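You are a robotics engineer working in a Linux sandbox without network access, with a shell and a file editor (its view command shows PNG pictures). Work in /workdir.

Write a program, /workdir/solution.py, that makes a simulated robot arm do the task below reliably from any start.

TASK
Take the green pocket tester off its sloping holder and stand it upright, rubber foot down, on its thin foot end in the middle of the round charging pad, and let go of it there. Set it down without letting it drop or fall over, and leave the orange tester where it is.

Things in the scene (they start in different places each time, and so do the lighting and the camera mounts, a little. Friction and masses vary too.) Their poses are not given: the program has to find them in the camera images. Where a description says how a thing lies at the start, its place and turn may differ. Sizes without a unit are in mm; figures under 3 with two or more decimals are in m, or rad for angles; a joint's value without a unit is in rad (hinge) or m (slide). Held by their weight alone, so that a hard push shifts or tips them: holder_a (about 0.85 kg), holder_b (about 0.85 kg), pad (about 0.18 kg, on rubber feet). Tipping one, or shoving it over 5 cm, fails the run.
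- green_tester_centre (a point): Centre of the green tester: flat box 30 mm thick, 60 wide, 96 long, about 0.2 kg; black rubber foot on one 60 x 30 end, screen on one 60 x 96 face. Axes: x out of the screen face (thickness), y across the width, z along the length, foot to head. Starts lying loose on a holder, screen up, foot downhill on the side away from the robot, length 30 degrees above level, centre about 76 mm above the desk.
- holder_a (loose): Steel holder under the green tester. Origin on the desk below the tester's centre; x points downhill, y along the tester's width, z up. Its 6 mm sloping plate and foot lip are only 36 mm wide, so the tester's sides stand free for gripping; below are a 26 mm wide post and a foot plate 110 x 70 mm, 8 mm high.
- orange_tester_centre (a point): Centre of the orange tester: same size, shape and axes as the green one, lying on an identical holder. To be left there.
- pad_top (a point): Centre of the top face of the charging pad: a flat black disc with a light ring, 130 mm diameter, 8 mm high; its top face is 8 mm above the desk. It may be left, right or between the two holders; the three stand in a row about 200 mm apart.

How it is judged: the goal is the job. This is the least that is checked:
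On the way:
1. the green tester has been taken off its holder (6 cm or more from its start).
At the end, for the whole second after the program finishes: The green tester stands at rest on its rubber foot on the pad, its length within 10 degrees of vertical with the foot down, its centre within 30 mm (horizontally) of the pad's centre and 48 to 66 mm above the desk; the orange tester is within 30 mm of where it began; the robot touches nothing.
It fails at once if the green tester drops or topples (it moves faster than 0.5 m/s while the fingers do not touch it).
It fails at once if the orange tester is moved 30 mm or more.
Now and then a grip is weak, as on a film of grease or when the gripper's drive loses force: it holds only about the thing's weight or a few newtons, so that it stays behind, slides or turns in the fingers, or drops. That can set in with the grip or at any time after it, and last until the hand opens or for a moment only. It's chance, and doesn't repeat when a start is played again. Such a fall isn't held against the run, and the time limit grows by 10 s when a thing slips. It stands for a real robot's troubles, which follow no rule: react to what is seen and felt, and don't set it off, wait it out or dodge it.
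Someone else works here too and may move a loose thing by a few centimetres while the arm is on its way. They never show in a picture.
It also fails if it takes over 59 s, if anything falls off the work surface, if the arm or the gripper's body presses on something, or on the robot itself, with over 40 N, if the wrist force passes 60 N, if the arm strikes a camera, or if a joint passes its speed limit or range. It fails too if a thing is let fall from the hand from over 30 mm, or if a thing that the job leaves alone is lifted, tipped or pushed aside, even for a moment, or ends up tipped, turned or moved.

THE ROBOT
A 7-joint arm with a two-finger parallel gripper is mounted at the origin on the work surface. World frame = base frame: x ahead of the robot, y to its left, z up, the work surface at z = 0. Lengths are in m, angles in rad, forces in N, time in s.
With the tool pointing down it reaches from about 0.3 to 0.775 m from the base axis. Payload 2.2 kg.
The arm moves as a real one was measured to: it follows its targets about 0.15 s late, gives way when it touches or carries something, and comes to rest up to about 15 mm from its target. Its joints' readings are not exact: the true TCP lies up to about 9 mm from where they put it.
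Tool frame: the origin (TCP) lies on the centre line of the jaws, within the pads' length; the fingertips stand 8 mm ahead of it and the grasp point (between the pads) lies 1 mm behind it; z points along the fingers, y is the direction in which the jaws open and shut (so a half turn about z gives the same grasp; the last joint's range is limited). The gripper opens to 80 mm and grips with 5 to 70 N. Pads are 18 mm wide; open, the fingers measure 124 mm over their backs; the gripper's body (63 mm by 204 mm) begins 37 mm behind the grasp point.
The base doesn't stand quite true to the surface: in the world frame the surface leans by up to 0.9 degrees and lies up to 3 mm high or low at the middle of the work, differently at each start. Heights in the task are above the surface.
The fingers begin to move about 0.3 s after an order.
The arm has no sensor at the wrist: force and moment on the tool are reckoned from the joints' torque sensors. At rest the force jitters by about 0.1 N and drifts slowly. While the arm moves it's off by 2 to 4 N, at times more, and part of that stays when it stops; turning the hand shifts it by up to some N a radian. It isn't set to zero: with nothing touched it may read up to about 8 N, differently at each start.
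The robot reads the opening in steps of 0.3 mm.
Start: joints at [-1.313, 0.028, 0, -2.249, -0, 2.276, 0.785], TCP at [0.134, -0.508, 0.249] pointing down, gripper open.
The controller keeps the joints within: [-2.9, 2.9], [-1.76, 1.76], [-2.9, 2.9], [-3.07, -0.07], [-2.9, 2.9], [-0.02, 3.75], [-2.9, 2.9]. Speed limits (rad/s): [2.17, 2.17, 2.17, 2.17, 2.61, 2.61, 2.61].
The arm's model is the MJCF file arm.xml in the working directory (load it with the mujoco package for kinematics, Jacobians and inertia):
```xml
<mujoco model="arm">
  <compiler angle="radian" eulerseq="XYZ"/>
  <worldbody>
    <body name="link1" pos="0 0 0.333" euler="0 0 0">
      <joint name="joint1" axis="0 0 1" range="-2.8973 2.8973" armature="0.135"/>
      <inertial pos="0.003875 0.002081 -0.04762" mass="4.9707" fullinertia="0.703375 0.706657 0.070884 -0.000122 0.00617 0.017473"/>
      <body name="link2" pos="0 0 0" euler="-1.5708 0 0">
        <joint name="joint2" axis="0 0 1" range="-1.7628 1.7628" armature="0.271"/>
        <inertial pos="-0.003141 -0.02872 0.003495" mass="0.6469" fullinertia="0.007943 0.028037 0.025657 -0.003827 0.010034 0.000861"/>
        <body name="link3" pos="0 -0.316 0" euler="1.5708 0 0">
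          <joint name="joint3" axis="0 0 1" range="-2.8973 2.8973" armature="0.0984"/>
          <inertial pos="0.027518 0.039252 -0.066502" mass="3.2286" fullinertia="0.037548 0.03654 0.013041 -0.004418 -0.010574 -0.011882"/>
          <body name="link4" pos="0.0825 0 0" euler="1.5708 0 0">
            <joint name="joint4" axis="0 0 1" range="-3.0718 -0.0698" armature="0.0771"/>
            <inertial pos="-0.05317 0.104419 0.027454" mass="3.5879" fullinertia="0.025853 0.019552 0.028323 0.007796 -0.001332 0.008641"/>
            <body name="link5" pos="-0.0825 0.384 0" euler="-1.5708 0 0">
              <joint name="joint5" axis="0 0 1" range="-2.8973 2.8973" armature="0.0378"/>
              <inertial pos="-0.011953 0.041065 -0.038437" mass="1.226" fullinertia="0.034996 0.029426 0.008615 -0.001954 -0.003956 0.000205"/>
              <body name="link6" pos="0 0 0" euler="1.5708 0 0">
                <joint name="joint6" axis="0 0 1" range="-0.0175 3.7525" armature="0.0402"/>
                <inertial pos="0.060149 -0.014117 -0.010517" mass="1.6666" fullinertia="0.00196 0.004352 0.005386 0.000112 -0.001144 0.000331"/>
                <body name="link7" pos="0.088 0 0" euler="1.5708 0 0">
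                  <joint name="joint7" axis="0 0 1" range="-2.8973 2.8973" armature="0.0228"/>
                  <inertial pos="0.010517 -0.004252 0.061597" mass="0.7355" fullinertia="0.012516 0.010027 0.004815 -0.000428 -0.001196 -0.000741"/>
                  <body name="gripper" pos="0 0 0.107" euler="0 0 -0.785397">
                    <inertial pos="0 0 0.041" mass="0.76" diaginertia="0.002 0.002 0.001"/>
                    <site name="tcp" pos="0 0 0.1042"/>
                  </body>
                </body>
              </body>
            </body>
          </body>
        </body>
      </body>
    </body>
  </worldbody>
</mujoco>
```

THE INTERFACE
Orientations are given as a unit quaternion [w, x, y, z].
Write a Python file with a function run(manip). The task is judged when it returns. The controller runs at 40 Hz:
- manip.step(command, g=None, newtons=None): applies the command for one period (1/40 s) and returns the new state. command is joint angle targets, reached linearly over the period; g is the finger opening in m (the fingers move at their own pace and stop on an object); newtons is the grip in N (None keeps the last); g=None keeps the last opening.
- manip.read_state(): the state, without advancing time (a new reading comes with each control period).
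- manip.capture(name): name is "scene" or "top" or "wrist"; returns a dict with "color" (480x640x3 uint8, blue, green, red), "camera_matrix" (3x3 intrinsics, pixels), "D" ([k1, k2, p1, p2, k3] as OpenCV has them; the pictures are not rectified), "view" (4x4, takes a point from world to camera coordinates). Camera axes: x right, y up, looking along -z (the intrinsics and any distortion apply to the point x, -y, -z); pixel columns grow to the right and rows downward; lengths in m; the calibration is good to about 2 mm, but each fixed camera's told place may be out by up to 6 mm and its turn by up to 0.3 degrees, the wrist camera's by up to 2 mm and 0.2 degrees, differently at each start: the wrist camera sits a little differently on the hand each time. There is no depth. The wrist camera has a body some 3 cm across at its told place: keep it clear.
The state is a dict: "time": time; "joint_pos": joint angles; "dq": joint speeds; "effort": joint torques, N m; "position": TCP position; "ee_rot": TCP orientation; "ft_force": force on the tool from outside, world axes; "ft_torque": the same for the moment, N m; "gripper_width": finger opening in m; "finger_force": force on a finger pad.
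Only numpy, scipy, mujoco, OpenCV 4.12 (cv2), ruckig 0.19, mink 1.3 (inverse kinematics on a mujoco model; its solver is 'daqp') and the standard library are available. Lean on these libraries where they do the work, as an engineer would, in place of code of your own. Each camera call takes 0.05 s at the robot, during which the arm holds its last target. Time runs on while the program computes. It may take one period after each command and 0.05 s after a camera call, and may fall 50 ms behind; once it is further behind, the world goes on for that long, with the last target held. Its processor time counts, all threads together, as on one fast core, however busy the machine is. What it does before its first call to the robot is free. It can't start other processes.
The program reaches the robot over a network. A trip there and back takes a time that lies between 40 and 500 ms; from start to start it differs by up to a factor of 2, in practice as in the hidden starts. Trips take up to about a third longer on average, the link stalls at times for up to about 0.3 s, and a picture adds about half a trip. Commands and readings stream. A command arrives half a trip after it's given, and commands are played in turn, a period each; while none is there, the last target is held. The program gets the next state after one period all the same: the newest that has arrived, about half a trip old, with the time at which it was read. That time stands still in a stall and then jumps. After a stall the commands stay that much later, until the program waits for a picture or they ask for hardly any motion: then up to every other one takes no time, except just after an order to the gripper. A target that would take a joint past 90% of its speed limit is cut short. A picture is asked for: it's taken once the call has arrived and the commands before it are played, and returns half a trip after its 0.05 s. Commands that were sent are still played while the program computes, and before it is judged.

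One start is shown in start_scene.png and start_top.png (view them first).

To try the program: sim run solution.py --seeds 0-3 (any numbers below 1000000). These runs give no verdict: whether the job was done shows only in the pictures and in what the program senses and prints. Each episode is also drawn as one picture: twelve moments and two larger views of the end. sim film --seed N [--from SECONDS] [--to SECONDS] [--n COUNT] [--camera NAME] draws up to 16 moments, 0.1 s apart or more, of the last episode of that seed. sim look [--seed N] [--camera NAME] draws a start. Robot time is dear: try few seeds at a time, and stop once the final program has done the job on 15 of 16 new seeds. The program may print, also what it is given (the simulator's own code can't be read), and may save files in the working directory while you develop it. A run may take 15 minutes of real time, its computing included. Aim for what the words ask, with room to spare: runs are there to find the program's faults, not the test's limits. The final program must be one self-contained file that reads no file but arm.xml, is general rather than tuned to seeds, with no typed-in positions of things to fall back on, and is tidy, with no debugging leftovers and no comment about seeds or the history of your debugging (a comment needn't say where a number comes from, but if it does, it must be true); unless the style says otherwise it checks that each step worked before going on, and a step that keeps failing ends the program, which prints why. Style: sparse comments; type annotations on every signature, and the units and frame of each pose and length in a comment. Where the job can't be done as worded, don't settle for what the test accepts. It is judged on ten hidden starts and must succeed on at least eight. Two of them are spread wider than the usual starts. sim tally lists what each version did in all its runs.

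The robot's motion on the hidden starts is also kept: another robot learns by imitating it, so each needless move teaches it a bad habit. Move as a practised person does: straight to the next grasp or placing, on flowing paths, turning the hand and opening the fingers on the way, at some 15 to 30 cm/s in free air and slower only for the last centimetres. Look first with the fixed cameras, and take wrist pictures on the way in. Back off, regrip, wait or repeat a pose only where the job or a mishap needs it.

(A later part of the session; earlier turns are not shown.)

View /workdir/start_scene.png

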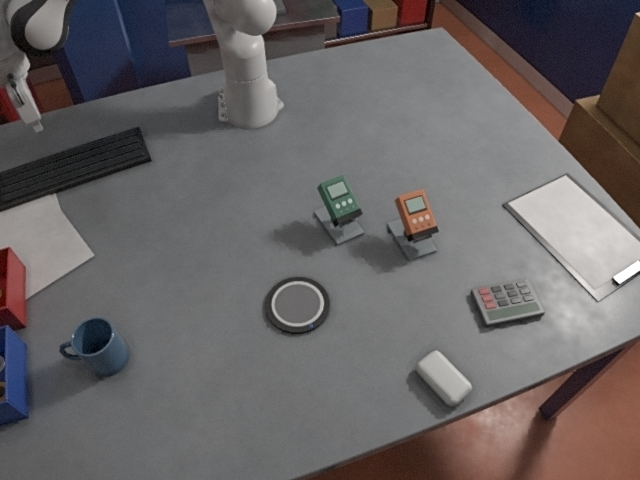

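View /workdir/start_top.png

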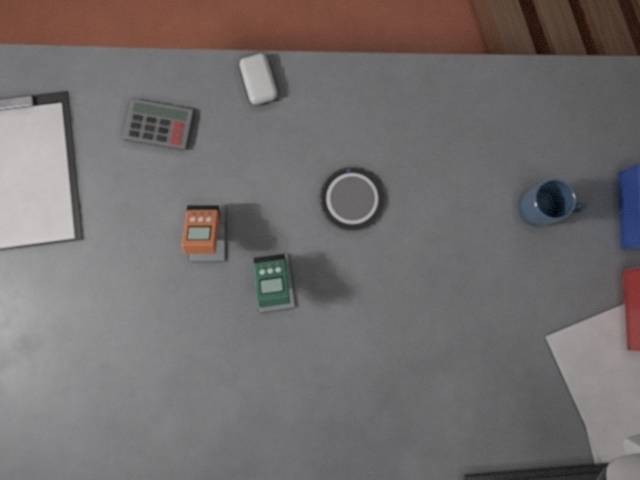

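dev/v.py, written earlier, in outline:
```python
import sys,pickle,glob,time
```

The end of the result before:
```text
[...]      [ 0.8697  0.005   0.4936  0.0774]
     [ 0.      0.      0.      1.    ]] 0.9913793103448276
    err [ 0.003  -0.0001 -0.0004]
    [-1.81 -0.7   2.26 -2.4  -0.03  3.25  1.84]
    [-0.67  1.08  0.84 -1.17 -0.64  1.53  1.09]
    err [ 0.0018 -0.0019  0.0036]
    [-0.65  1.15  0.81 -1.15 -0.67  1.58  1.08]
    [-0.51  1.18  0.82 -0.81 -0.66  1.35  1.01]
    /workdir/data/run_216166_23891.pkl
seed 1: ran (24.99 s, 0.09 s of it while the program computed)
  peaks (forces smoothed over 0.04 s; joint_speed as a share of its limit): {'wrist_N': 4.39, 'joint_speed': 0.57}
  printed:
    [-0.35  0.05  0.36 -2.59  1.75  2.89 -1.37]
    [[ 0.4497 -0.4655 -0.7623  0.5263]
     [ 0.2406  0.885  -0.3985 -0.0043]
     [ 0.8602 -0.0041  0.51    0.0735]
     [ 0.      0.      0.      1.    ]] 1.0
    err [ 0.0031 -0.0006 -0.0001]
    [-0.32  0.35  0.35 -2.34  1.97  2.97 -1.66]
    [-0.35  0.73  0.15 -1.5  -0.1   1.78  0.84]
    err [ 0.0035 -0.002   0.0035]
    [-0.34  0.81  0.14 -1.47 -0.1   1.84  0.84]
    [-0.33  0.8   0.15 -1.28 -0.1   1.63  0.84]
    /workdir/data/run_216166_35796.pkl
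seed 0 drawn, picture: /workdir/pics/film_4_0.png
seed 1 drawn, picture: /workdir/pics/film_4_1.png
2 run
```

```bash
cd /workdir; cat > dev/b.py <<'E'
import sys;sys.path.insert(0,'dev')
from v import *
import matplotlib
E
python -c "import matplotlib" ; cat > dev/b.py <<'E'
import sys,pickle,glob,cv2,numpy as np
rows=[]
for f in sys.argv[1:]:
    log,shots=pickle.load(open(f,'rb'))
    ims=[cv2.resize(s[3]['color'],(480,360)) for s in shots if s[0]=='wrist']
    while len(ims)%4: ims.append(ims[0]*0)
    rows+=[np.hstack(ims[i:i+4]) for i in range(0,len(ims),4)]
cv2.imwrite('pics/a.png',np.vstack(rows))
E
python dev/b.py data/run_216166*
```

View /workdir/pics/a.png

View /workdir/pics/film_4_0.png

```text
Traceback (most recent call last):
  File "<string>", line 1, in <module>
    import matplotlib
ModuleNotFoundError: No module named 'matplotlib'
```

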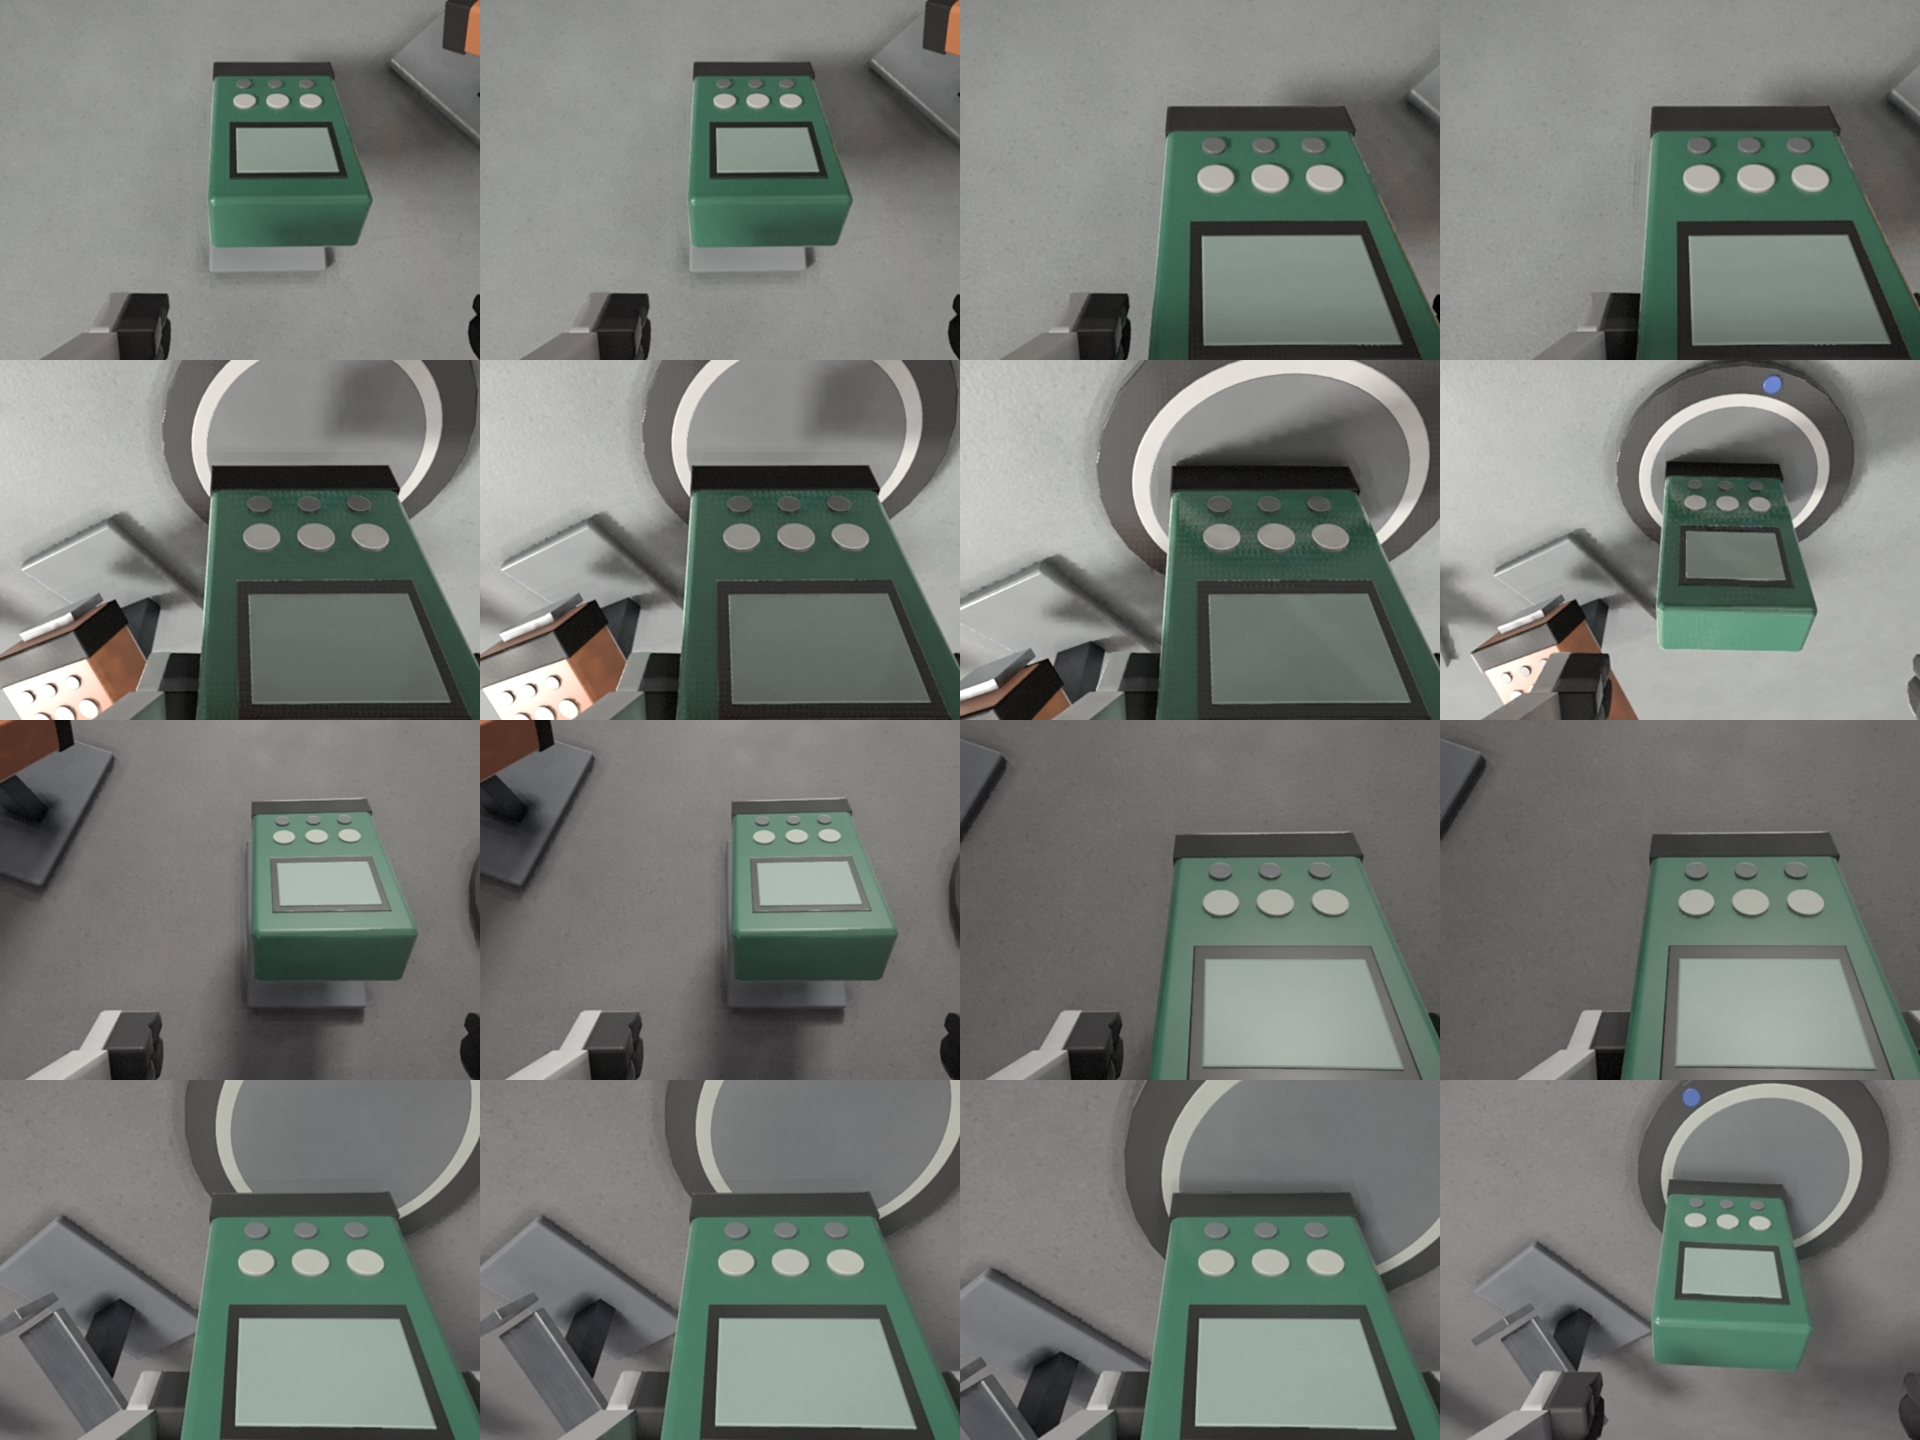

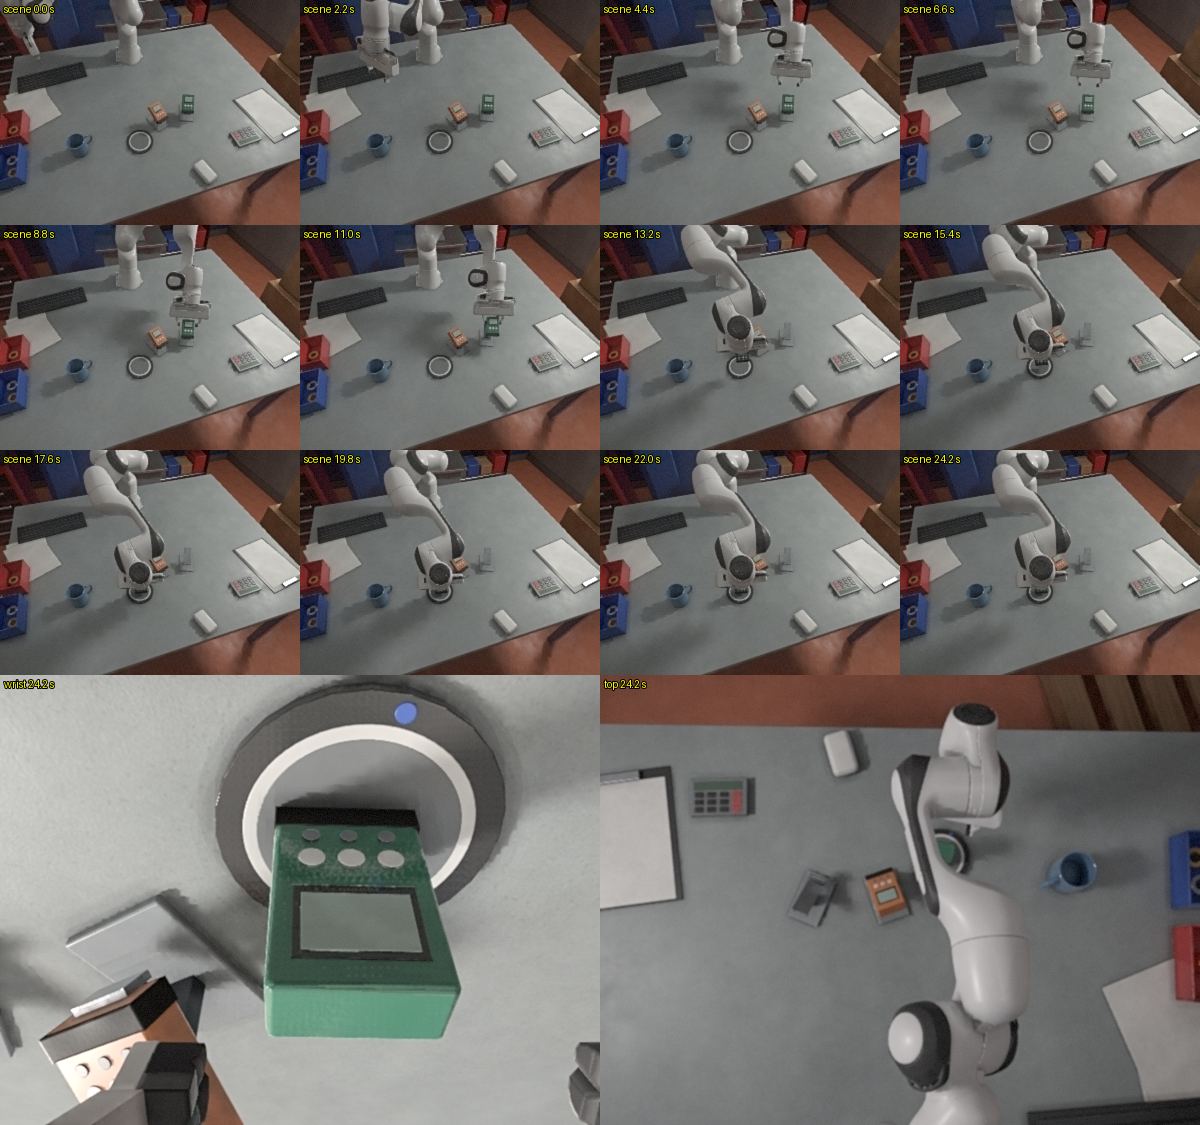

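```bash
cd /workdir; cat > dev/c.py <<'E'
import sys;sys.path.insert(0,'dev')
from v import *
exec(open('dev/probe.py').read())
np.set_printoptions(precision=1,suppress=True,linewidth=170)
K=Kinematics();rows=[]
def hand(s): return pose(Rotation.from_quat(s['ee_rot'],scalar_first=True).as_matrix(),s['position'])
G=pose(turn('y',np.radians(25))@turn('x',np.pi),[0,0,.025])
MOUNT=None
for f in sorted(glob.glob('data/run_216166*')):
    log,shots=pickle.load(open(f,'rb'))
    MOUNT=np.linalg.inv(hand(shots[2][2]))@np.linalg.inv(shots[2][3]['view'])
    for i in range(0,len(log),8):
        c,g,n,s=log[i]; H=K.forward(c)
        if '23891' in f or i>560: print(i,'%.2f'%s['time'],1000*H[:3,3],1000*(H[:3,3]-s['position']),np.degrees(Rotation.from_matrix(H[:3,:3]@hand(s)[:3,:3].T).as_rotvec()),s['ft_force'],'%.1f %.1f'%(1000*s['gripper_width'],s['finger_force']))
    ws=[s for s in shots if s[0]=='wrist'];MOUNT=np.linalg.inv(hand(ws[1][2]))@np.linalg.inv(ws[1][3]['view']);ims=[]
    for k,(n,i,s,sh) in enumerate(ws):
        p=Picture(sh);H=np.linalg.inv(sh['view'])@np.linalg.inv(MOUNT)
        g=H@pose(np.eye(3),[0,0,.08 if k in(0,1,7) else 0])@np.linalg.inv(G)
        t=time.time();T,q=fit_tester([p],g,FREE,(.02,.008,.003,.002));t=time.time()-t
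        pad=None
        rel=np.linalg.inv(T)@H
        print(k,'q %.2f t %.2f'%(q,t),'T',1000*T[:3,3],np.degrees(np.arcsin(T[2,:3])),'hand in T',1000*rel[:3,3],np.degrees(Rotation.from_matrix(rel[:3,:3]@G[:3,:3].T).as_rotvec()),'dH',1000*(H[:3,3]-s['position']))
        if k>=4:
            pad,q=locate_pad(p,np.r_[T[:2,3],PAD_Z],.07);print('   pad',1000*pad,q)
        if k in(0,3,4,7): ims.append(draw(sh,T,pad))
    rows+=[np.hstack(ims[:2]),np.hstack(ims[2:])]
cv2.imwrite('pics/a.png',np.vstack(rows))
E
OMP_NUM_THREADS=1 python dev/c.py
```

View /workdir/pics/a.png

```text
0 0.53 [ 133.9 -507.6  247.8] [0. 0. 0.] [ 0. -0. -0.] [ 1.9  1.5 -2.8] 80.6 0.0
8 0.72 [ 136.1 -507.2  248.3] [2.2 0.4 0.5] [-0.1 -0.   0.1] [ 2.   1.6 -2.8] 80.6 0.0
16 0.93 [ 150.2 -504.4  251.4] [16.4  3.2  4.3] [-1.  -0.3  0.8] [ 2.2  1.5 -2.3] 80.6 0.0
24 1.14 [ 183.9 -495.8  259.2] [46.1 10.7 12.1] [-2.8 -0.9  2. ] [ 0.6  1.3 -3.3] 80.6 0.0
32 1.34 [ 239.  -475.9  272.3] [78.6 25.8 23.7] [-5.4 -2.   3. ] [-1.5  0.8 -3. ] 80.6 0.0
40 1.53 [ 311.4 -437.7  289.8] [106.5  53.9  31.5] [-7.5 -3.2  4.8] [-2.8  1.2 -3.8] 80.6 0.0
48 1.73 [ 390.4 -375.   308. ] [120.7  93.1  33.4] [-9.1 -4.6  6.7] [-1.4  1.2 -5.4] 80.6 0.0
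56 1.93 [ 462.2 -288.3  320.6] [108.4 128.4  26.8] [-9.6 -5.6  7.9] [-0.5  0.8 -4.4] 80.6 0.0
64 2.13 [ 514.8 -185.7  321.7] [ 80.7 153.5  10.3] [-9.1 -6.2  8.7] [-0.6  0.9 -6.3] 80.6 0.0
72 2.33 [542.7 -81.3 308.9] [ 43.9 157.9 -11.7] [-7.9 -6.   8.9] [-0.3  0.  -6.4] 80.6 0.0
80 2.54 [548.3  11.3 284.3] [  9.4 136.9 -31. ] [-6.3 -5.1  8. ] [-1.7  0.6 -5.1] 80.6 0.0
88 2.74 [539.4  84.2 253.8] [-11.3 107.5 -42.6] [-4.7 -4.2  6.9] [-2.   0.8 -6. ] 80.6 0.0
96 2.94 [524.4 135.7 223.6] [-18.7  75.  -45.2] [-3.3 -3.3  5.4] [ 0.1  1.2 -4.8] 80.6 0.0
104 3.12 [509.7 168.7 198. ] [-18.9  52.4 -42.9] [-2.  -2.6  4.1] [-2.  -1.1 -7.6] 80.6 0.0
112 3.34 [498.6 187.8 178.7] [-12.3  28.7 -31.6] [-0.7 -2.   2.4] [-3.2 -0.2 -6.3] 80.6 0.0
120 3.55 [491.7 197.6 165.6] [ -5.9  14.3 -21.4] [ 0.1 -1.7  1.2] [-4.1  1.1 -6.7] 80.6 0.0
128 3.74 [488.3 201.8 157.7] [ -1.6   6.7 -14.2] [ 0.5 -1.6  0.5] [-3.3  0.2 -7.6] 80.6 0.0
136 3.93 [487.  203.1 153.2] [ 1.1  2.4 -8.7] [ 0.8 -1.5 -0. ] [-3.9 -0.2 -6.1] 80.6 0.0
144 4.12 [486.6 203.4 151.1] [ 2.4  0.5 -4.9] [ 0.8 -1.5 -0.2] [-3.1  0.2 -5.6] 80.6 0.0
152 4.34 [486.5 203.4 150.4] [ 2.9 -0.1 -2.1] [ 0.8 -1.6 -0.3] [-3.   0.6 -6.6] 80.6 0.0
160 4.77 [486.5 203.4 150.3] [ 3.  -0.1 -0.4] [ 0.8 -1.6 -0.4] [-3.2  0.2 -6.3] 80.6 0.0
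168 4.93 [486.5 203.4 150.3] [ 3.  -0.1 -0.4] [ 0.8 -1.6 -0.4] [-3.2  0.3 -6.3] 80.6 0.0
176 5.17 [486.5 203.4 150.3] [ 3.  -0.1 -0.4] [ 0.8 -1.6 -0.4] [-3.3  0.1 -6.2] 80.6 0.0
184 5.37 [486.5 203.4 150.3] [ 3.  -0.1 -0.4] [ 0.8 -1.6 -0.4] [-3.2  0.2 -6.2] 80.6 0.0
192 5.55 [486.5 203.4 150.3] [ 3.  -0.1 -0.4] [ 0.8 -1.6 -0.4] [-3.2  0.2 -6.1] 80.6 0.0
200 6.02 [486.5 203.4 150.3] [ 3.  -0.1 -0.4] [ 0.8 -1.6 -0.4] [-3.3  0.3 -6.2] 80.6 0.0
208 6.21 [487.7 203.2 149.5] [ 4.2 -0.3 -1.2] [ 0.7 -1.6 -0.3] [-3.3  0.2 -6.3] 80.6 0.0
216 6.41 [494.1 202.1 144.9] [10.5 -1.4 -5.6] [ 0.5 -1.9 -0.1] [-3.1  0.2 -6.1] 80.6 0.0
224 6.61 [505.4 199.4 134.8] [ 20.8  -2.8 -13.3] [ 0.2 -2.2  0.2] [-4.   0.7 -5.8] 80.6 0.0
232 6.81 [518.2 195.4 119.8] [ 27.1  -4.2 -21.7] [-0.1 -2.   0.6] [-5.8  1.3 -6.6] 80.6 0.0
240 7.01 [528.6 191.1 104.1] [ 25.2  -4.8 -25.8] [ 0.2 -1.4  0.9] [-4.9  0.3 -6.8] 80.6 0.0
248 7.22 [534.6 188.1  93.1] [ 18.3  -2.4 -19.5] [ 0.7 -1.1  0.9] [-3.2  2.1 -6.2] 80.6 0.0
256 7.40 [536.4 187.1  89.5] [11.4  0.6 -9.2] [ 0.8 -1.   0.8] [-2.9 -0.7 -6.4] 80.6 0.0
264 7.62 [536.4 187.1  89.4] [ 5.9  2.4 -0.6] [ 0.7 -1.   0.7] [-1.5  0.7 -6.8] 80.6 0.0
272 7.82 [536.4 187.1  89.4] [4.8 1.8 0.4] [ 0.6 -1.   0.7] [-1.5  0.9 -7. ] 80.6 0.0
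280 8.02 [536.4 187.1  89.4] [4.7 1.6 0.4] [ 0.6 -1.   0.7] [-1.3  0.9 -6.9] 80.6 0.0
288 8.44 [536.4 187.1  89.4] [4.7 1.6 0.4] [ 0.6 -1.   0.7] [-1.4  0.9 -6.8] 80.6 0.0
296 8.64 [536.4 187.1  89.4] [4.7 1.6 0.4] [ 0.6 -1.   0.7] [-1.4  0.9 -6.8] 80.6 0.0
304 8.85 [536.4 187.1  89.4] [4.7 1.6 0.4] [ 0.6 -1.   0.7] [-1.3  0.9 -6.8] 80.3 0.0
312 9.03 [536.4 187.1  89.4] [4.7 1.6 0.4] [ 0.6 -1.   0.7] [-1.4  0.9 -6.8] 66.4 0.0
320 9.23 [536.4 187.1  89.4] [4.6 1.3 0.3] [ 0.5 -1.   0.6] [-1.9  0.6 -6.6] 59.9 39.9
328 9.44 [536.4 187.1  89.4] [4.6 1.3 0.3] [ 0.5 -1.   0.6] [-1.9  0.6 -6.5] 59.9 39.9
336 9.89 [536.4 187.1  89.4] [4.6 1.3 0.3] [ 0.5 -1.   0.6] [-1.9  0.5 -6.5] 59.9 39.9
344 10.07 [536.5 187.1  90. ] [4.7 1.4 0.9] [ 0.5 -1.   0.6] [-2.   0.5 -6.5] 59.9 39.9
352 10.29 [537.3 187.7  93.9] [5.5 2.  4.9] [ 0.4 -1.1  0.7] [-1.8  0.5 -6.5] 59.9 39.9
360 10.49 [539.5 190.  104.5] [ 7.7  4.2 15.4] [ 0.3 -1.4  0.9] [-2.9  0.2 -7.2] 59.9 39.8
368 10.68 [544.7 196.5 125.5] [11.   8.7 34.7] [ 0.2 -1.7  1.2] [-3.4 -0.  -9.2] 59.9 39.8
376 10.87 [554.2 210.  162. ] [12.7 18.4 58.7] [ 0.4 -1.1  1.7] [-4.4 -0.1 -9.5] 59.9 39.9
384 11.09 [567.5 230.3 218.6] [14.1 26.1 83.5] [0.9 0.6 2.4] [ -4.5  -1.8 -12.1] 59.9 39.9
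392 11.28 [582.6 248.2 296.5] [ 15.8  24.9 115.2] [2.3 1.9 3.5] [ -4.6  -0.8 -12.5] 59.9 39.9
400 11.50 [598.7 245.  385.2] [ 13.6  -2.8 126.2] [3.6 4.6 4. ] [ -3.9   0.2 -11.9] 59.9 39.9
408 11.66 [619.2 204.2 457.7] [ 20.6 -53.  126.9] [5.1 8.9 4.5] [ -3.5   1.2 -11. ] 59.9 39.9
416 11.89 [646.2 129.6 481.8] [  27.6 -100.2   43.2] [ 5.8 14.1  4.4] [-2.4  2.5 -8.8] 59.9 39.9
424 12.08 [671.7  46.5 446.9] [  35.7 -113.7  -47.2] [ 6.4 18.9  4.8] [-4.4  3.4 -4.6] 59.9 39.9
432 12.28 [684.3 -21.3 374. ] [  30.7  -87.9 -114.2] [ 5.4 20.5  4.7] [-5.3  0.5 -3.8] 59.9 39.9
440 12.49 [682.4 -66.  294.5] [  11.6  -53.8 -121.5] [ 2.7 18.1  3.8] [-2.7  0.2 -3.3] 59.9 39.9
448 12.68 [673.1 -91.6 228.3] [  -5.5  -36.1 -101.1] [ 0.5 14.8  3.1] [-5.  -0.7 -4.8] 59.9 39.9
456 12.89 [ 663.8 -104.3  181.1] [-10.6 -19.  -61.7] [-0.4  9.1  2.4] [-4.7 -1.3 -4. ] 59.9 39.9
464 13.07 [ 657.5 -109.3  150.7] [ -8.7 -10.2 -41.6] [-0.5  5.6  2. ] [-3.5  0.4 -2. ] 59.9 39.9
472 13.29 [ 654.2 -110.4  133.2] [ -4.4  -4.1 -19.8] [-0.4  2.7  1.6] [-5.4 -2.7 -3.5] 59.9 39.9
480 13.47 [ 652.8 -110.3  124.5] [-1.9 -2.2 -8.7] [-0.3  1.4  1.4] [-7.   0.4 -2.4] 59.9 39.9
488 13.69 [ 652.4 -110.1  121.4] [ 0.7 -1.7 -0.5] [-0.3  0.6  1.3] [-4.8 -1.2 -2.4] 59.9 39.9
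496 14.09 [ 652.4 -110.   121. ] [ 1.9 -1.8  3.6] [-0.4  0.3  1.2] [-5.2 -0.1 -1.8] 59.9 39.9
504 14.31 [ 652.4 -110.   121. ] [ 1.8 -1.9  3.6] [-0.4  0.3  1.2] [-5.2 -0.  -1.7] 59.9 39.9
512 14.53 [ 652.4 -110.   121. ] [ 1.8 -1.8  3.6] [-0.4  0.3  1.2] [-5.2 -0.1 -1.7] 59.9 39.9
520 14.72 [ 652.4 -110.   121. ] [ 1.8 -1.8  3.6] [-0.4  0.3  1.2] [-5.3 -0.1 -1.8] 59.9 39.9
528 14.93 [ 652.4 -110.   121. ] [ 1.8 -1.9  3.6] [-0.4  0.3  1.2] [-5.2 -0.1 -1.9] 59.9 39.9
536 15.33 [ 652.4 -110.   121. ] [ 1.8 -1.9  3.6] [-0.4  0.3  1.2] [-5.2 -0.1 -1.8] 59.9 39.9
544 15.54 [ 652.4 -110.   120.9] [ 1.9 -1.9  3.5] [-0.4  0.3  1.2] [-5.3 -0.2 -1.8] 59.9 39.9
552 15.75 [ 652.4 -110.1  120.1] [ 1.9 -1.9  2.7] [-0.4  0.3  1.2] [-5.2 -0.2 -1.9] 59.9 39.9
560 15.95 [ 652.6 -110.2  118.4] [ 2.1 -1.9  1.1] [-0.3  0.3  1.2] [-5.3  0.2 -1.8] 59.9 39.9
568 16.15 [ 652.8 -110.3  115.5] [ 2.6 -1.9 -0.6] [-0.3  0.2  1.2] [-5.4  0.2 -2.1] 59.9 39.9
576 16.34 [ 653.  -110.6  111.6] [ 3.5 -2.  -2.3] [-0.3  0.   1.1] [-6.  -0.1 -0.9] 59.9 39.9
584 16.55 [ 653.3 -110.8  106.7] [ 4.5 -2.  -4. ] [-0.2 -0.2  1.1] [-4.7  0.6 -1.9] 59.9 39.9
592 16.72 [ 653.6 -111.   101.3] [ 5.  -2.1 -7. ] [-0.2 -0.3  1.1] [-5.6  0.9 -2.6] 59.9 39.9
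600 16.94 [ 653.8 -111.3   95.8] [ 5.9 -2.  -8. ] [-0.2 -0.6  1.1] [-4.3 -0.9 -2.9] 59.9 39.9
608 17.15 [ 654.  -111.5   90.4] [ 6.3 -1.9 -7.6] [-0.2 -0.8  1.1] [-5.  -0.4 -1.3] 59.9 39.9
616 17.35 [ 654.1 -111.6   85.6] [ 6.2 -1.9 -6.7] [-0.2 -0.8  1.1] [-4.8 -1.4 -2.1] 59.9 39.9
624 17.55 [ 654.2 -111.8   81.7] [ 6.1 -1.8 -5.4] [-0.2 -0.8  1.1] [-5.8 -3.1 -3.6] 59.9 39.9
632 17.73 [ 654.2 -111.8   79. ] [ 5.7 -1.8 -5.3] [-0.2 -0.8  1.1] [-7.8 -1.7 -2.3] 59.9 39.9
640 17.95 [ 654.2 -111.9   77.3] [ 5.7 -1.9 -6.7] [-0.2 -0.8  1.1] [-8.2 -1.1  1.8] 59.9 39.8
648 18.15 [ 654.2 -111.9   76.7] [ 5.7 -1.9 -7.2] [-0.1 -0.8  1.1] [-8.2 -0.9  3.8] 59.9 39.8
656 18.35 [ 654.2 -111.9   76.6] [ 5.7 -1.9 -7.3] [-0.1 -0.8  1.1] [-8.5 -1.1  4.7] 59.9 39.8
664 18.55 [ 654.2 -111.9   76.6] [ 5.7 -1.9 -7.3] [-0.1 -0.8  1.1] [-8.5 -1.1  5. ] 59.9 39.8
672 18.73 [ 654.2 -111.9   76.6] [ 5.7 -1.9 -7.3] [-0.1 -0.8  1.1] [-8.6 -1.   5. ] 59.9 39.8
680 18.93 [ 654.2 -111.9   76.6] [ 5.7 -1.9 -7.3] [-0.1 -0.8  1.1] [-8.5 -1.1  5. ] 59.9 39.8
688 19.38 [ 654.2 -111.9   76.6] [ 5.7 -1.9 -7.3] [-0.1 -0.8  1.1] [-8.5 -1.   5. ] 59.9 39.8
696 19.57 [ 654.2 -111.9   76.6] [ 5.7 -1.9 -7.3] [-0.1 -0.8  1.1] [-8.5 -1.1  5. ] 59.9 39.8
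704 19.78 [ 654.2 -111.9   76.6] [ 5.7 -2.1 -4.8] [-0.1 -0.8  1.1] [-6.  -1.3 -0.8] 66.8 0.0
712 19.98 [ 654.2 -111.9   76.6] [ 5.8 -1.6  0.7] [-0.2 -0.8  1.1] [-5.8 -0.9 -0.4] 79.6 0.0
720 20.18 [ 654.2 -111.9   76.6] [ 4.8 -1.2 -0. ] [-0.2 -0.7  1.2] [-5.6  0.2 -0.4] 79.9 0.0
728 20.38 [ 654.2 -111.9   76.6] [ 4.6 -1.5 -0.1] [-0.2 -0.7  1.1] [-5.9 -0.4 -0.8] 79.9 0.0
736 20.57 [ 654.5 -111.9   77. ] [ 4.9 -1.5  0.3] [-0.2 -0.7  1.1] [-5.7 -0.4 -0.9] 79.9 0.0
744 20.78 [ 659.1 -113.    84.8] [ 9.5 -2.5  8. ] [-0.3 -0.7  1.2] [-5.7 -0.3 -1. ] 79.9 0.0
752 20.98 [ 669.  -114.8  104. ] [16.9 -3.7 25.1] [-0.4 -0.3  1.2] [-6.9 -0.1 -1.9] 79.9 0.0
760 21.18 [ 678.7 -115.8  128.2] [15.1 -2.7 37.4] [-0.2  1.1  1.2] [-6.8 -0.1 -1.4] 79.9 0.0
768 21.38 [ 684.1 -115.8  146.7] [ 9.2 -0.1 31.7] [0.6 1.4 0.9] [-5.4 -0.3 -0.7] 79.9 0.0
776 21.58 [ 685.7 -115.7  153.3] [ 3.   0.5 13.2] [1.1 1.4 0.6] [-4.6 -0.2 -3.1] 79.9 0.0
784 21.77 [ 685.7 -115.7  153.5] [-0.4  0.4  1.4] [1.1 1.2 0.5] [-4.4  1.  -2.7] 79.9 0.0
0 q 0.97 t 0.05 T [554.  179.6  77.3] [61.   0.5 29. ] hand in T [ 28.2  -1.6 100.7] [-1.8  2.2  0.9] dH [ 0.  -0.   0.1]
1 q 0.98 t 0.04 T [554.  179.7  77.4] [60.8  0.6 29.2] hand in T [ 27.7  -1.5 100.6] [-1.8  2.   1. ] dH [ 0.  0. -0.]
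2 q 1.00 t 0.03 T [551.5 179.5  77.8] [59.5  0.5 30.5] hand in T [-0.8 -1.3 23.5] [-1.  -0.2  0.7] dH [ 0. -0. -0.]
3 q 1.00 t 0.03 T [551.  178.3  77.8] [59.6  0.5 30.4] hand in T [-0.8  0.4 23.4] [-1.1 -0.1  0.6] dH [-0.  0. -0.]
4 q 1.00 t 0.03 T [ 651.8 -108.1   94.4] [ 0.   1.5 88.5] hand in T [-1.2  0.3 23.2] [-1.1 -0.2  0.7] dH [ 0.  -0.   0.1]
   pad [ 645.  -117.3    6.2] 0.4083333333333333
5 q 1.00 t 0.05 T [ 651.9 -108.1   94.4] [ 0.1  1.5 88.5] hand in T [-1.3  0.3 23. ] [-1.1 -0.1  0.7] dH [-0.  0.  0.]
   pad [ 645.  -117.3    6.2] 0.4083333333333333
6 q 1.00 t 0.06 T [ 649.4 -110.1   60.7] [-1.   0.9 88.7] hand in T [-1.2  0.3 23.1] [-1.  -0.2  0.5] dH [-0.  0. -0.]
   pad [ 645.  -117.     7.2] 0.4
7 q 0.98 t 0.06 T [ 648.3 -109.8   58.5] [ 1.  -0.9 88.6] hand in T [41.1 -0.3 90.7] [ 0.3 -0.   1.1] dH [-0.1  0.1  0.1]
   pad [ 642.5 -118.4    2.3] 0.7083333333333334
568 16.75 [ 601.3 -139.4  115.5] [ 4.4 -2.3 -0.9] [-1.6  0.1 -0.5] [ 1.6  2.6 -4.2] 59.9 39.8
576 16.96 [ 601.7 -139.6  111.5] [ 5.1 -2.4 -3.3] [-1.6 -0.  -0.5] [ 1.6  2.4 -4.3] 59.9 39.8
584 17.13 [ 602.2 -139.8  106.7] [ 5.8 -2.6 -5.7] [-1.6 -0.2 -0.5] [ 1.4  2.7 -3.6] 59.9 39.8
592 17.36 [ 602.7 -140.1  101.3] [ 6.2 -2.7 -6.5] [-1.6 -0.3 -0.5] [ 2.6  2.6 -4.7] 59.9 39.8
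600 17.52 [ 603.1 -140.3   95.7] [ 6.3 -2.8 -8.1] [-1.6 -0.3 -0.5] [ 2.7  1.9 -4.2] 59.9 39.8
608 17.75 [ 603.5 -140.6   90.3] [ 6.1 -2.7 -7.1] [-1.6 -0.3 -0.5] [ 2.5  3.6 -4.7] 59.9 39.8
616 17.93 [ 603.8 -140.7   85.5] [ 6.  -2.7 -7. ] [-1.6 -0.3 -0.5] [ 2.1  3.8 -3.4] 59.9 39.8
624 18.15 [ 604.  -140.9   81.7] [ 5.8 -2.6 -5.1] [-1.7 -0.3 -0.5] [ 2.7  2.  -3.5] 59.9 39.8
632 18.34 [ 604.1 -141.    78.9] [ 5.7 -2.5 -3.4] [-1.7 -0.3 -0.5] [ 2.5  1.  -3. ] 59.9 39.8
640 18.56 [ 604.2 -141.    77.2] [ 5.3 -2.6 -4.1] [-1.6 -0.3 -0.4] [0.6 1.4 0.3] 59.9 39.8
648 18.72 [ 604.2 -141.1   76.6] [ 5.3 -2.7 -4.7] [-1.6 -0.3 -0.4] [0.7 1.5 1.7] 59.9 39.8
656 18.95 [ 604.2 -141.1   76.5] [ 5.4 -2.7 -4.7] [-1.5 -0.3 -0.4] [0.7 1.3 2.9] 59.9 39.8
664 19.15 [ 604.2 -141.1   76.5] [ 5.3 -2.7 -4.7] [-1.5 -0.4 -0.4] [0.6 1.2 3.2] 59.9 39.8
672 19.33 [ 604.2 -141.1   76.5] [ 5.3 -2.7 -4.7] [-1.5 -0.4 -0.4] [0.6 1.2 3.3] 59.9 39.8
680 19.55 [ 604.2 -141.1   76.5] [ 5.3 -2.7 -4.7] [-1.5 -0.4 -0.4] [0.7 1.2 3.2] 59.9 39.8
688 20.07 [ 604.2 -141.1   76.5] [ 5.3 -2.7 -4.7] [-1.5 -0.4 -0.4] [0.5 1.1 3.3] 59.9 39.8
696 20.28 [ 604.2 -141.1   76.5] [ 5.3 -2.7 -4.7] [-1.5 -0.4 -0.4] [0.6 1.1 3.2] 59.9 39.8
704 20.48 [ 604.2 -141.1   76.5] [ 5.2 -2.8 -4.3] [-1.5 -0.3 -0.4] [ 2.1  0.6 -0.9] 62.6 0.3
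712 20.68 [ 604.2 -141.1   76.5] [ 5.1 -2.4  0.1] [-1.5 -0.4 -0.3] [ 2.9 -1.   0.1] 78.5 0.0
720 20.88 [ 604.2 -141.1   76.5] [ 4.2 -2.  -0. ] [-1.5 -0.3 -0.3] [ 2.1 -1.1 -0.7] 79.9 0.0
728 21.07 [ 604.2 -141.1   76.5] [ 4.  -2.  -0.2] [-1.5 -0.2 -0.3] [ 2.  -0.8 -0.6] 79.9 0.0
736 21.27 [ 604.4 -141.1   76.9] [ 4.2 -2.1  0.2] [-1.5 -0.2 -0.3] [ 2.1 -0.8 -0.7] 79.9 0.0
744 21.47 [ 608.2 -141.9   84.6] [ 7.9 -2.9  7.9] [-1.5 -0.2 -0.3] [ 2.  -0.9 -0.7] 79.9 0.0
752 21.68 [ 616.6 -143.6  103.7] [15.6 -4.4 26.3] [-1.5 -0.1 -0.3] [ 1.2 -0.9 -1.2] 79.9 0.0
760 21.87 [ 625.8 -145.4  127.8] [16.9 -4.4 44. ] [-1.2  0.9 -0.3] [ 1.5  1.9 -2.8] 79.9 0.0
768 22.07 [ 631.7 -146.4  146.5] [10.8 -2.6 43.5] [-0.9  1.6 -0.3] [ 3.8  2.1 -4.2] 79.9 0.0
776 22.28 [ 633.6 -146.7  153.3] [ 2.9 -0.5 24.6] [-0.7  1.6 -0.3] [ 3.2  0.8 -2.2] 79.9 0.0
784 22.48 [ 633.7 -146.7  153.5] [-1.9  0.5  8.8] [-0.5  1.5 -0.3] [ 3.1  2.  -3.2] 79.9 0.0
0 q 1.00 t 0.04 T [526.3  -4.5  73.5] [58.9 -0.9 31.1] hand in T [28.5 11.5 98.7] [ 0.9 -1.3 -2.1] dH [ 0. -0.  0.]
1 q 1.00 t 0.03 T [526.2  -4.4  73.6] [59.  -0.7 31. ] hand in T [28.4 11.7 98.6] [ 0.8 -1.3 -1.9] dH [ 0. -0.  0.]
2 q 1.00 t 0.03 T [525.   -4.8  74.9] [58.6 -0.8 31.4] hand in T [-0.6 -0.3 21.6] [ 1.2 -1.4 -1.4] dH [-0. -0. -0.]
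3 q 1.00 t 0.03 T [524.6  -3.7  74.7] [58.4 -1.  31.6] hand in T [-0.7 -1.7 21.9] [ 1.3 -1.5 -1.4] dH [-0. -0. -0.]
4 q 0.99 t 0.03 T [ 597.1 -135.1   94.8] [-1.9  0.3 88.1] hand in T [-0.4 -1.8 22.6] [ 1.2 -1.7 -1.4] dH [-0.   0.   0.1]
   pad [ 607.9 -160.1    4.7] 0.25
5 q 0.99 t 0.03 T [ 597.3 -135.2   94.9] [-1.8  0.3 88.1] hand in T [-0.4 -1.8 22.6] [ 1.3 -1.7 -1.4] dH [-0.  0. -0.]
   pad [ 607.9 -160.1    4.7] 0.25
6 q 1.00 t 0.03 T [ 598.7 -136.4   58.5] [-2.5  0.2 87.5] hand in T [-0.4 -1.8 22.7] [ 1.2 -1.8 -1.3] dH [-0. -0.  0.]
   pad [ 608.5 -159.3    7.5] 0.2
7 q 0.98 t 0.03 T [ 598.8 -136.7   56.3] [ 0.8 -1.4 88.4] hand in T [40.  -3.3 91.8] [ 2.2 -0.4  1.6] dH [ 0. -0.  0.]
   pad [ 604.4 -159.6    3. ] 0.55
```

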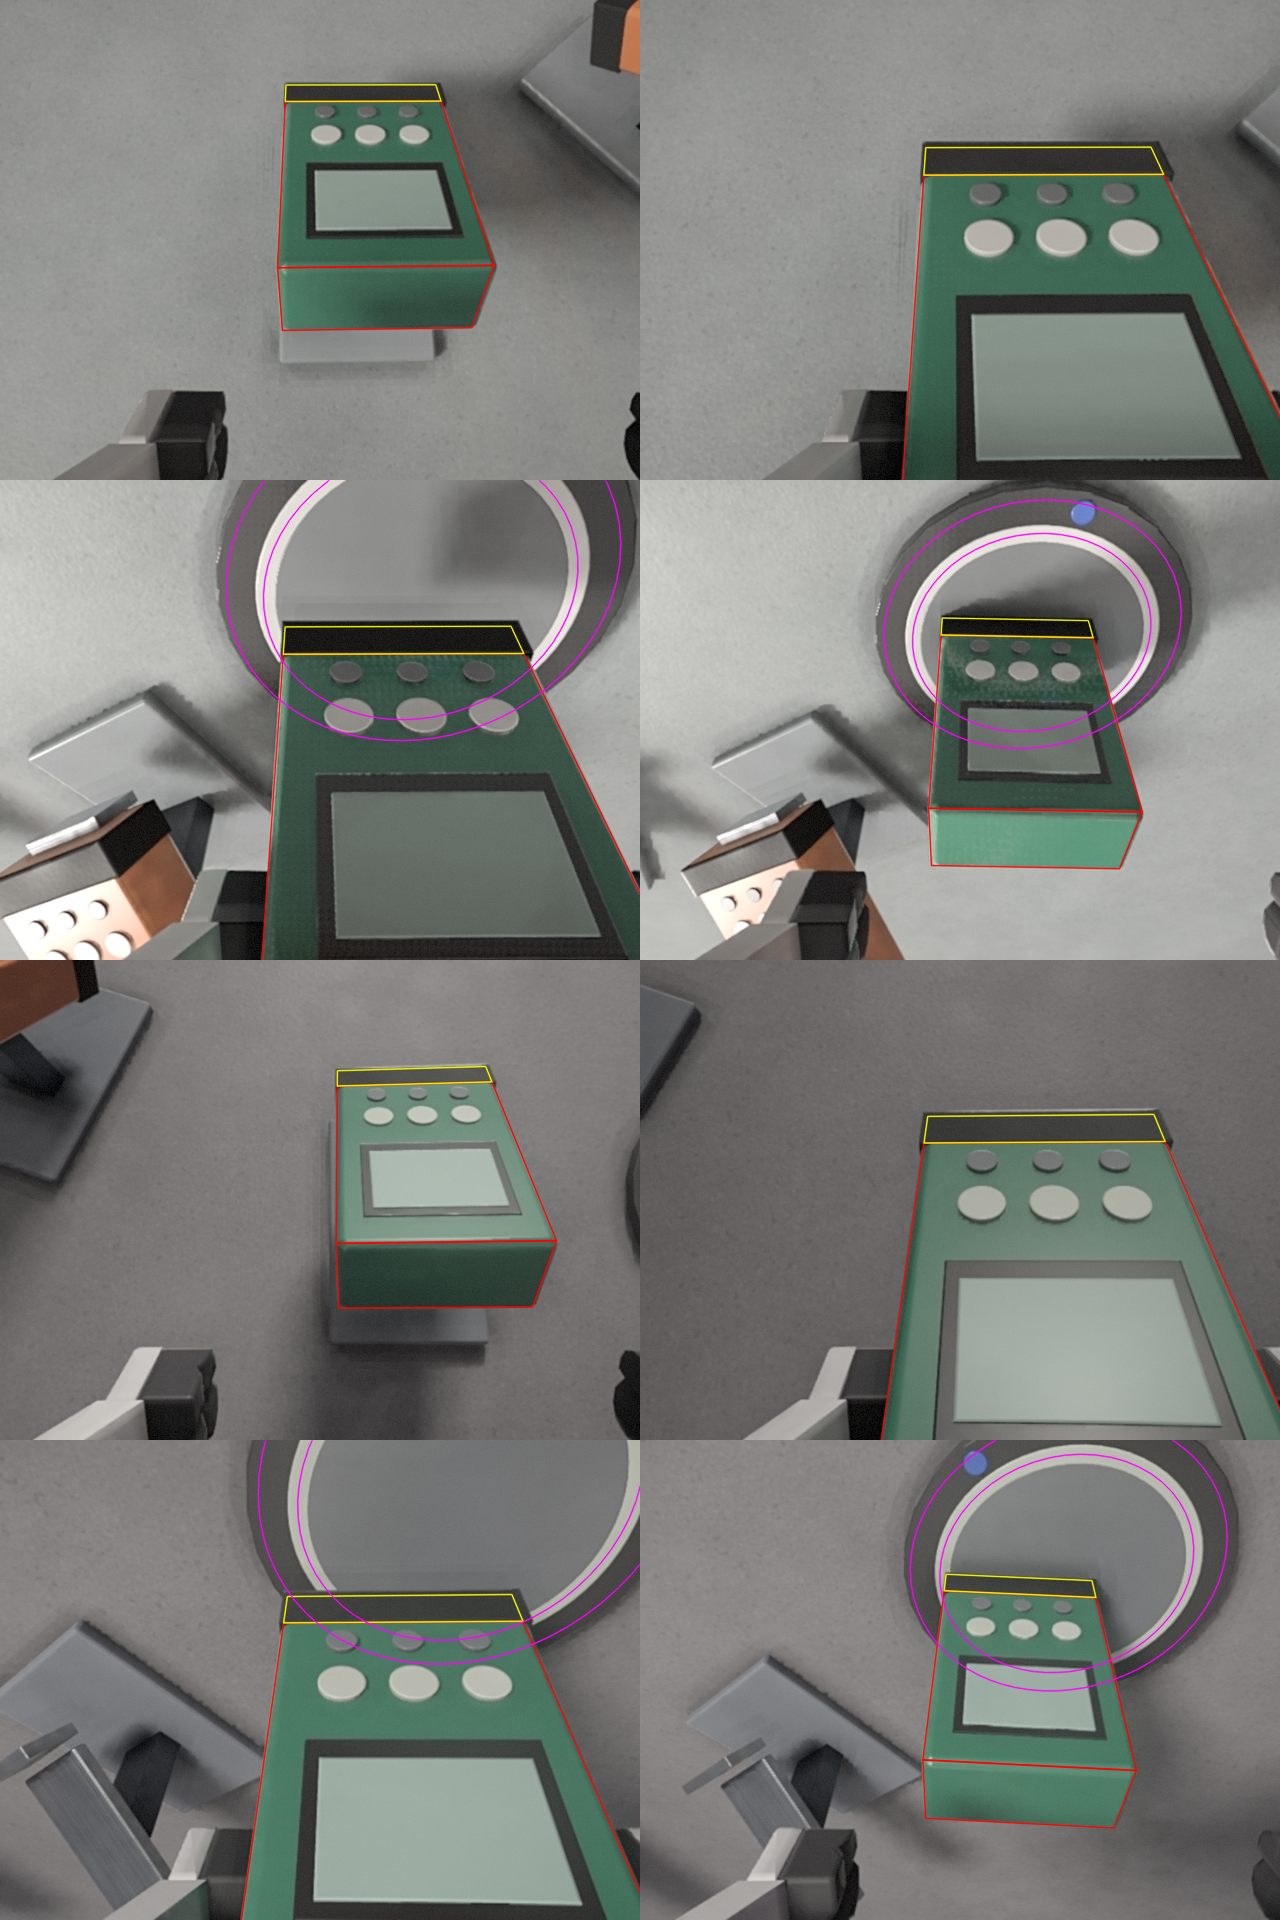

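```bash
cd /workdir; cat > dev/d.py <<'E'
import sys;sys.path.insert(0,'dev')
import v
from v import *
np.set_printoptions(precision=1,suppress=True,linewidth=170)
def hand(s): return pose(Rotation.from_quat(s['ee_rot'],scalar_first=True).as_matrix(),s['position'])
G=pose(turn('y',np.radians(25))@turn('x',np.pi),[0,0,.025])
for f in sorted(glob.glob('data/run_216166*')):
    log,shots=pickle.load(open(f,'rb'))
    ws=[s for s in shots if s[0]=='wrist'];P=[Picture(s[3]) for s in ws]
    for ins,foot in[(0,12),(.5,12),(.9,12),(.9,11),(.9,13),(1.2,12)]:
        h=HALF-ins/1000
        v.BODY[:]=box_corners(np.r_[-h[:2],-.048+foot/1000],h);Ts={}
        for k in(1,2,6,7):
            g=hand(ws[k][2])@pose(np.eye(3),[0,0,.08 if k in(0,1,7) else 0])@np.linalg.inv(G)
            Ts[k],q=fit_tester([P[k]],g,FREE,(.02,.008,.003,.002))
        d=lambda a,b:np.r_[1000*(np.linalg.inv(Ts[a])@Ts[b])[:3,3],np.degrees(Rotation.from_matrix(Ts[a][:3,:3].T@Ts[b][:3,:3]).as_rotvec())]
        print(ins,foot,d(1,2),d(6,7),'bottom %.1f %.1f'%(1000*Ts[6][2,3]-48,1000*Ts[7][2,3]-48),np.degrees(np.arcsin(np.r_[Ts[1][2,2],Ts[2][2,2],Ts[7][2,:2]])))
    for r in(48,48.5,49,49.5,50):
        v.RING_RADIUS=r/1000
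        print(r,[1000*locate_pad(P[k],np.r_[Ts[7][:2,3],PAD_Z],.07)[0] for k in(5,6,7)])
    pad=locate_pad(P[7],np.r_[Ts[7][:2,3],PAD_Z],.07)[0]
    a=np.radians(np.arange(-100,60,5));rr=np.arange(44,70)/1000
    print(np.nanmedian(sample(P[7].grey,P[7].project(pad+np.c_[np.cos(a),np.sin(a),0*a][:,None]*rr[:,None])),0).round())
E
OMP_NUM_THREADS=1 python dev/d.py
```

```text
0 12 [-0.8 -1.   2.1 -0.2  1.3  0. ] [-1.  -0.  -2.2 -1.8 -2.  -0.3] bottom 12.7 10.5 [29.2 30.5  1.  -0.8]
0.5 12 [-1.1 -0.9  1.4 -0.1  1.  -0.1] [-0.7 -0.  -1.7 -1.9 -1.5 -0.1] bottom 14.6 12.8 [29.5 30.5  0.7 -0.9]
0.9 12 [-1.3 -1.   0.9 -0.1  0.7 -0.1] [-0.4  0.  -1.3 -1.9 -1.3 -0.1] bottom 15.9 14.6 [29.7 30.4  0.3 -1. ]
0.9 11 [-1.1 -0.9  1.9  0.   0.1 -0.3] [-0.6 -0.  -2.3 -2.1 -0.4  0.1] bottom 17.0 14.7 [30.3 30.4 -0.4 -1.1]
0.9 13 [-1.5 -1.  -0.  -0.2  1.4 -0.1] [-0.   0.1 -0.3 -1.8 -1.9 -0.2] bottom 15.0 14.7 [29.1 30.5  1.1 -0.9]
1.2 12 [-1.4 -0.9  0.6 -0.   0.4 -0.2] [-0.1  0.  -0.9 -2.  -1.1 -0. ] bottom 17.0 16.0 [29.9 30.3  0.1 -1. ]
48 [array([ 654.4, -117. ,   18.6]), array([ 653.8, -116.5,   16.6]), array([ 654.6, -118.2,   18.8])]
48.5 [array([ 653.3, -117. ,   17.3]), array([ 653.2, -116.9,   15.6]), array([ 653.3, -118.2,   17. ])]
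49 [array([ 652.4, -117.1,   15.8]), array([ 652.6, -117.1,   14.3]), array([ 651.9, -118.2,   15.2])]
49.5 [array([ 651.4, -117.2,   14.2]), array([ 651. , -116.9,   13.5]), array([ 650.5, -118.3,   13.1])]
50 [array([ 650.4, -117.2,   12.7]), array([ 650. , -116.9,   12.5]), array([ 649.2, -118.3,   11.3])]
[145. 147. 146. 190. 226. 224. 224. 225. 226. 150.  85.  87.  88.  88.  89.  90.  89.  90.  92.  93.  92.  93.  73.  85.  93. 106.]
0 12 [ 0.5  0.3  1.7 -0.1  0.4  0.1] [ 0.2 -0.3 -2.1 -1.5 -3.2 -2.9] bottom 10.5 8.3 [31.  31.4  0.7 -1.3]
0.5 12 [0.1 0.1 0.9 0.  0.  0. ] [ 0.5 -0.3 -1.6 -1.6 -2.6 -3. ] bottom 12.3 10.7 [31.4 31.5  0.3 -1.4]
0.9 12 [-0.1  0.   0.4  0.2 -0.3 -0.1] [ 0.7 -0.3 -1.1 -1.6 -2.5 -2.9] bottom 13.7 12.5 [31.6 31.4 -0.  -1.5]
0.9 11 [ 0.2  0.1  1.4  0.3 -0.6 -0.3] [ 0.5 -0.3 -2.1 -1.6 -1.7 -3. ] bottom 14.8 12.6 [32.1 31.5 -0.7 -1.5]
0.9 13 [-0.3 -0.  -0.5  0.   0.4  0. ] [ 1.  -0.3 -0.1 -1.5 -3.2 -3. ] bottom 12.6 12.5 [31.  31.4  0.7 -1.4]
1.2 12 [-0.2 -0.  -0.   0.2 -0.3 -0.2] [ 0.9 -0.3 -0.8 -1.6 -2.2 -2.9] bottom 14.8 14.0 [31.8 31.5 -0.3 -1.5]
48 [array([ 615.2, -158.4,   18.3]), array([ 609.3, -154.3,    8.6]), array([ 615.2, -159.1,   18.9])]
48.5 [array([ 614.4, -158.5,   16.8]), array([ 602.1, -151.5,   -4.7]), array([ 614. , -159.2,   17.1])]
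49 [array([ 613.6, -158.7,   15.3]), array([ 614. , -157.9,   15.5]), array([ 612.8, -159.3,   15.3])]
49.5 [array([ 612.7, -158.9,   13.8]), array([ 612. , -157.3,   14. ]), array([ 611.6, -159.2,   13.7])]
50 [array([ 612. , -159.1,   12.3]), array([ 611.8, -157.9,   13.1]), array([ 610.6, -159.1,   12.3])]
[126. 126. 125. 162. 184. 183. 183. 183. 185. 153.  77.  76.  76.  76.  75.  75.  75.  74.  74.  73.  73.  72.  82.  98. 106. 112.]
```

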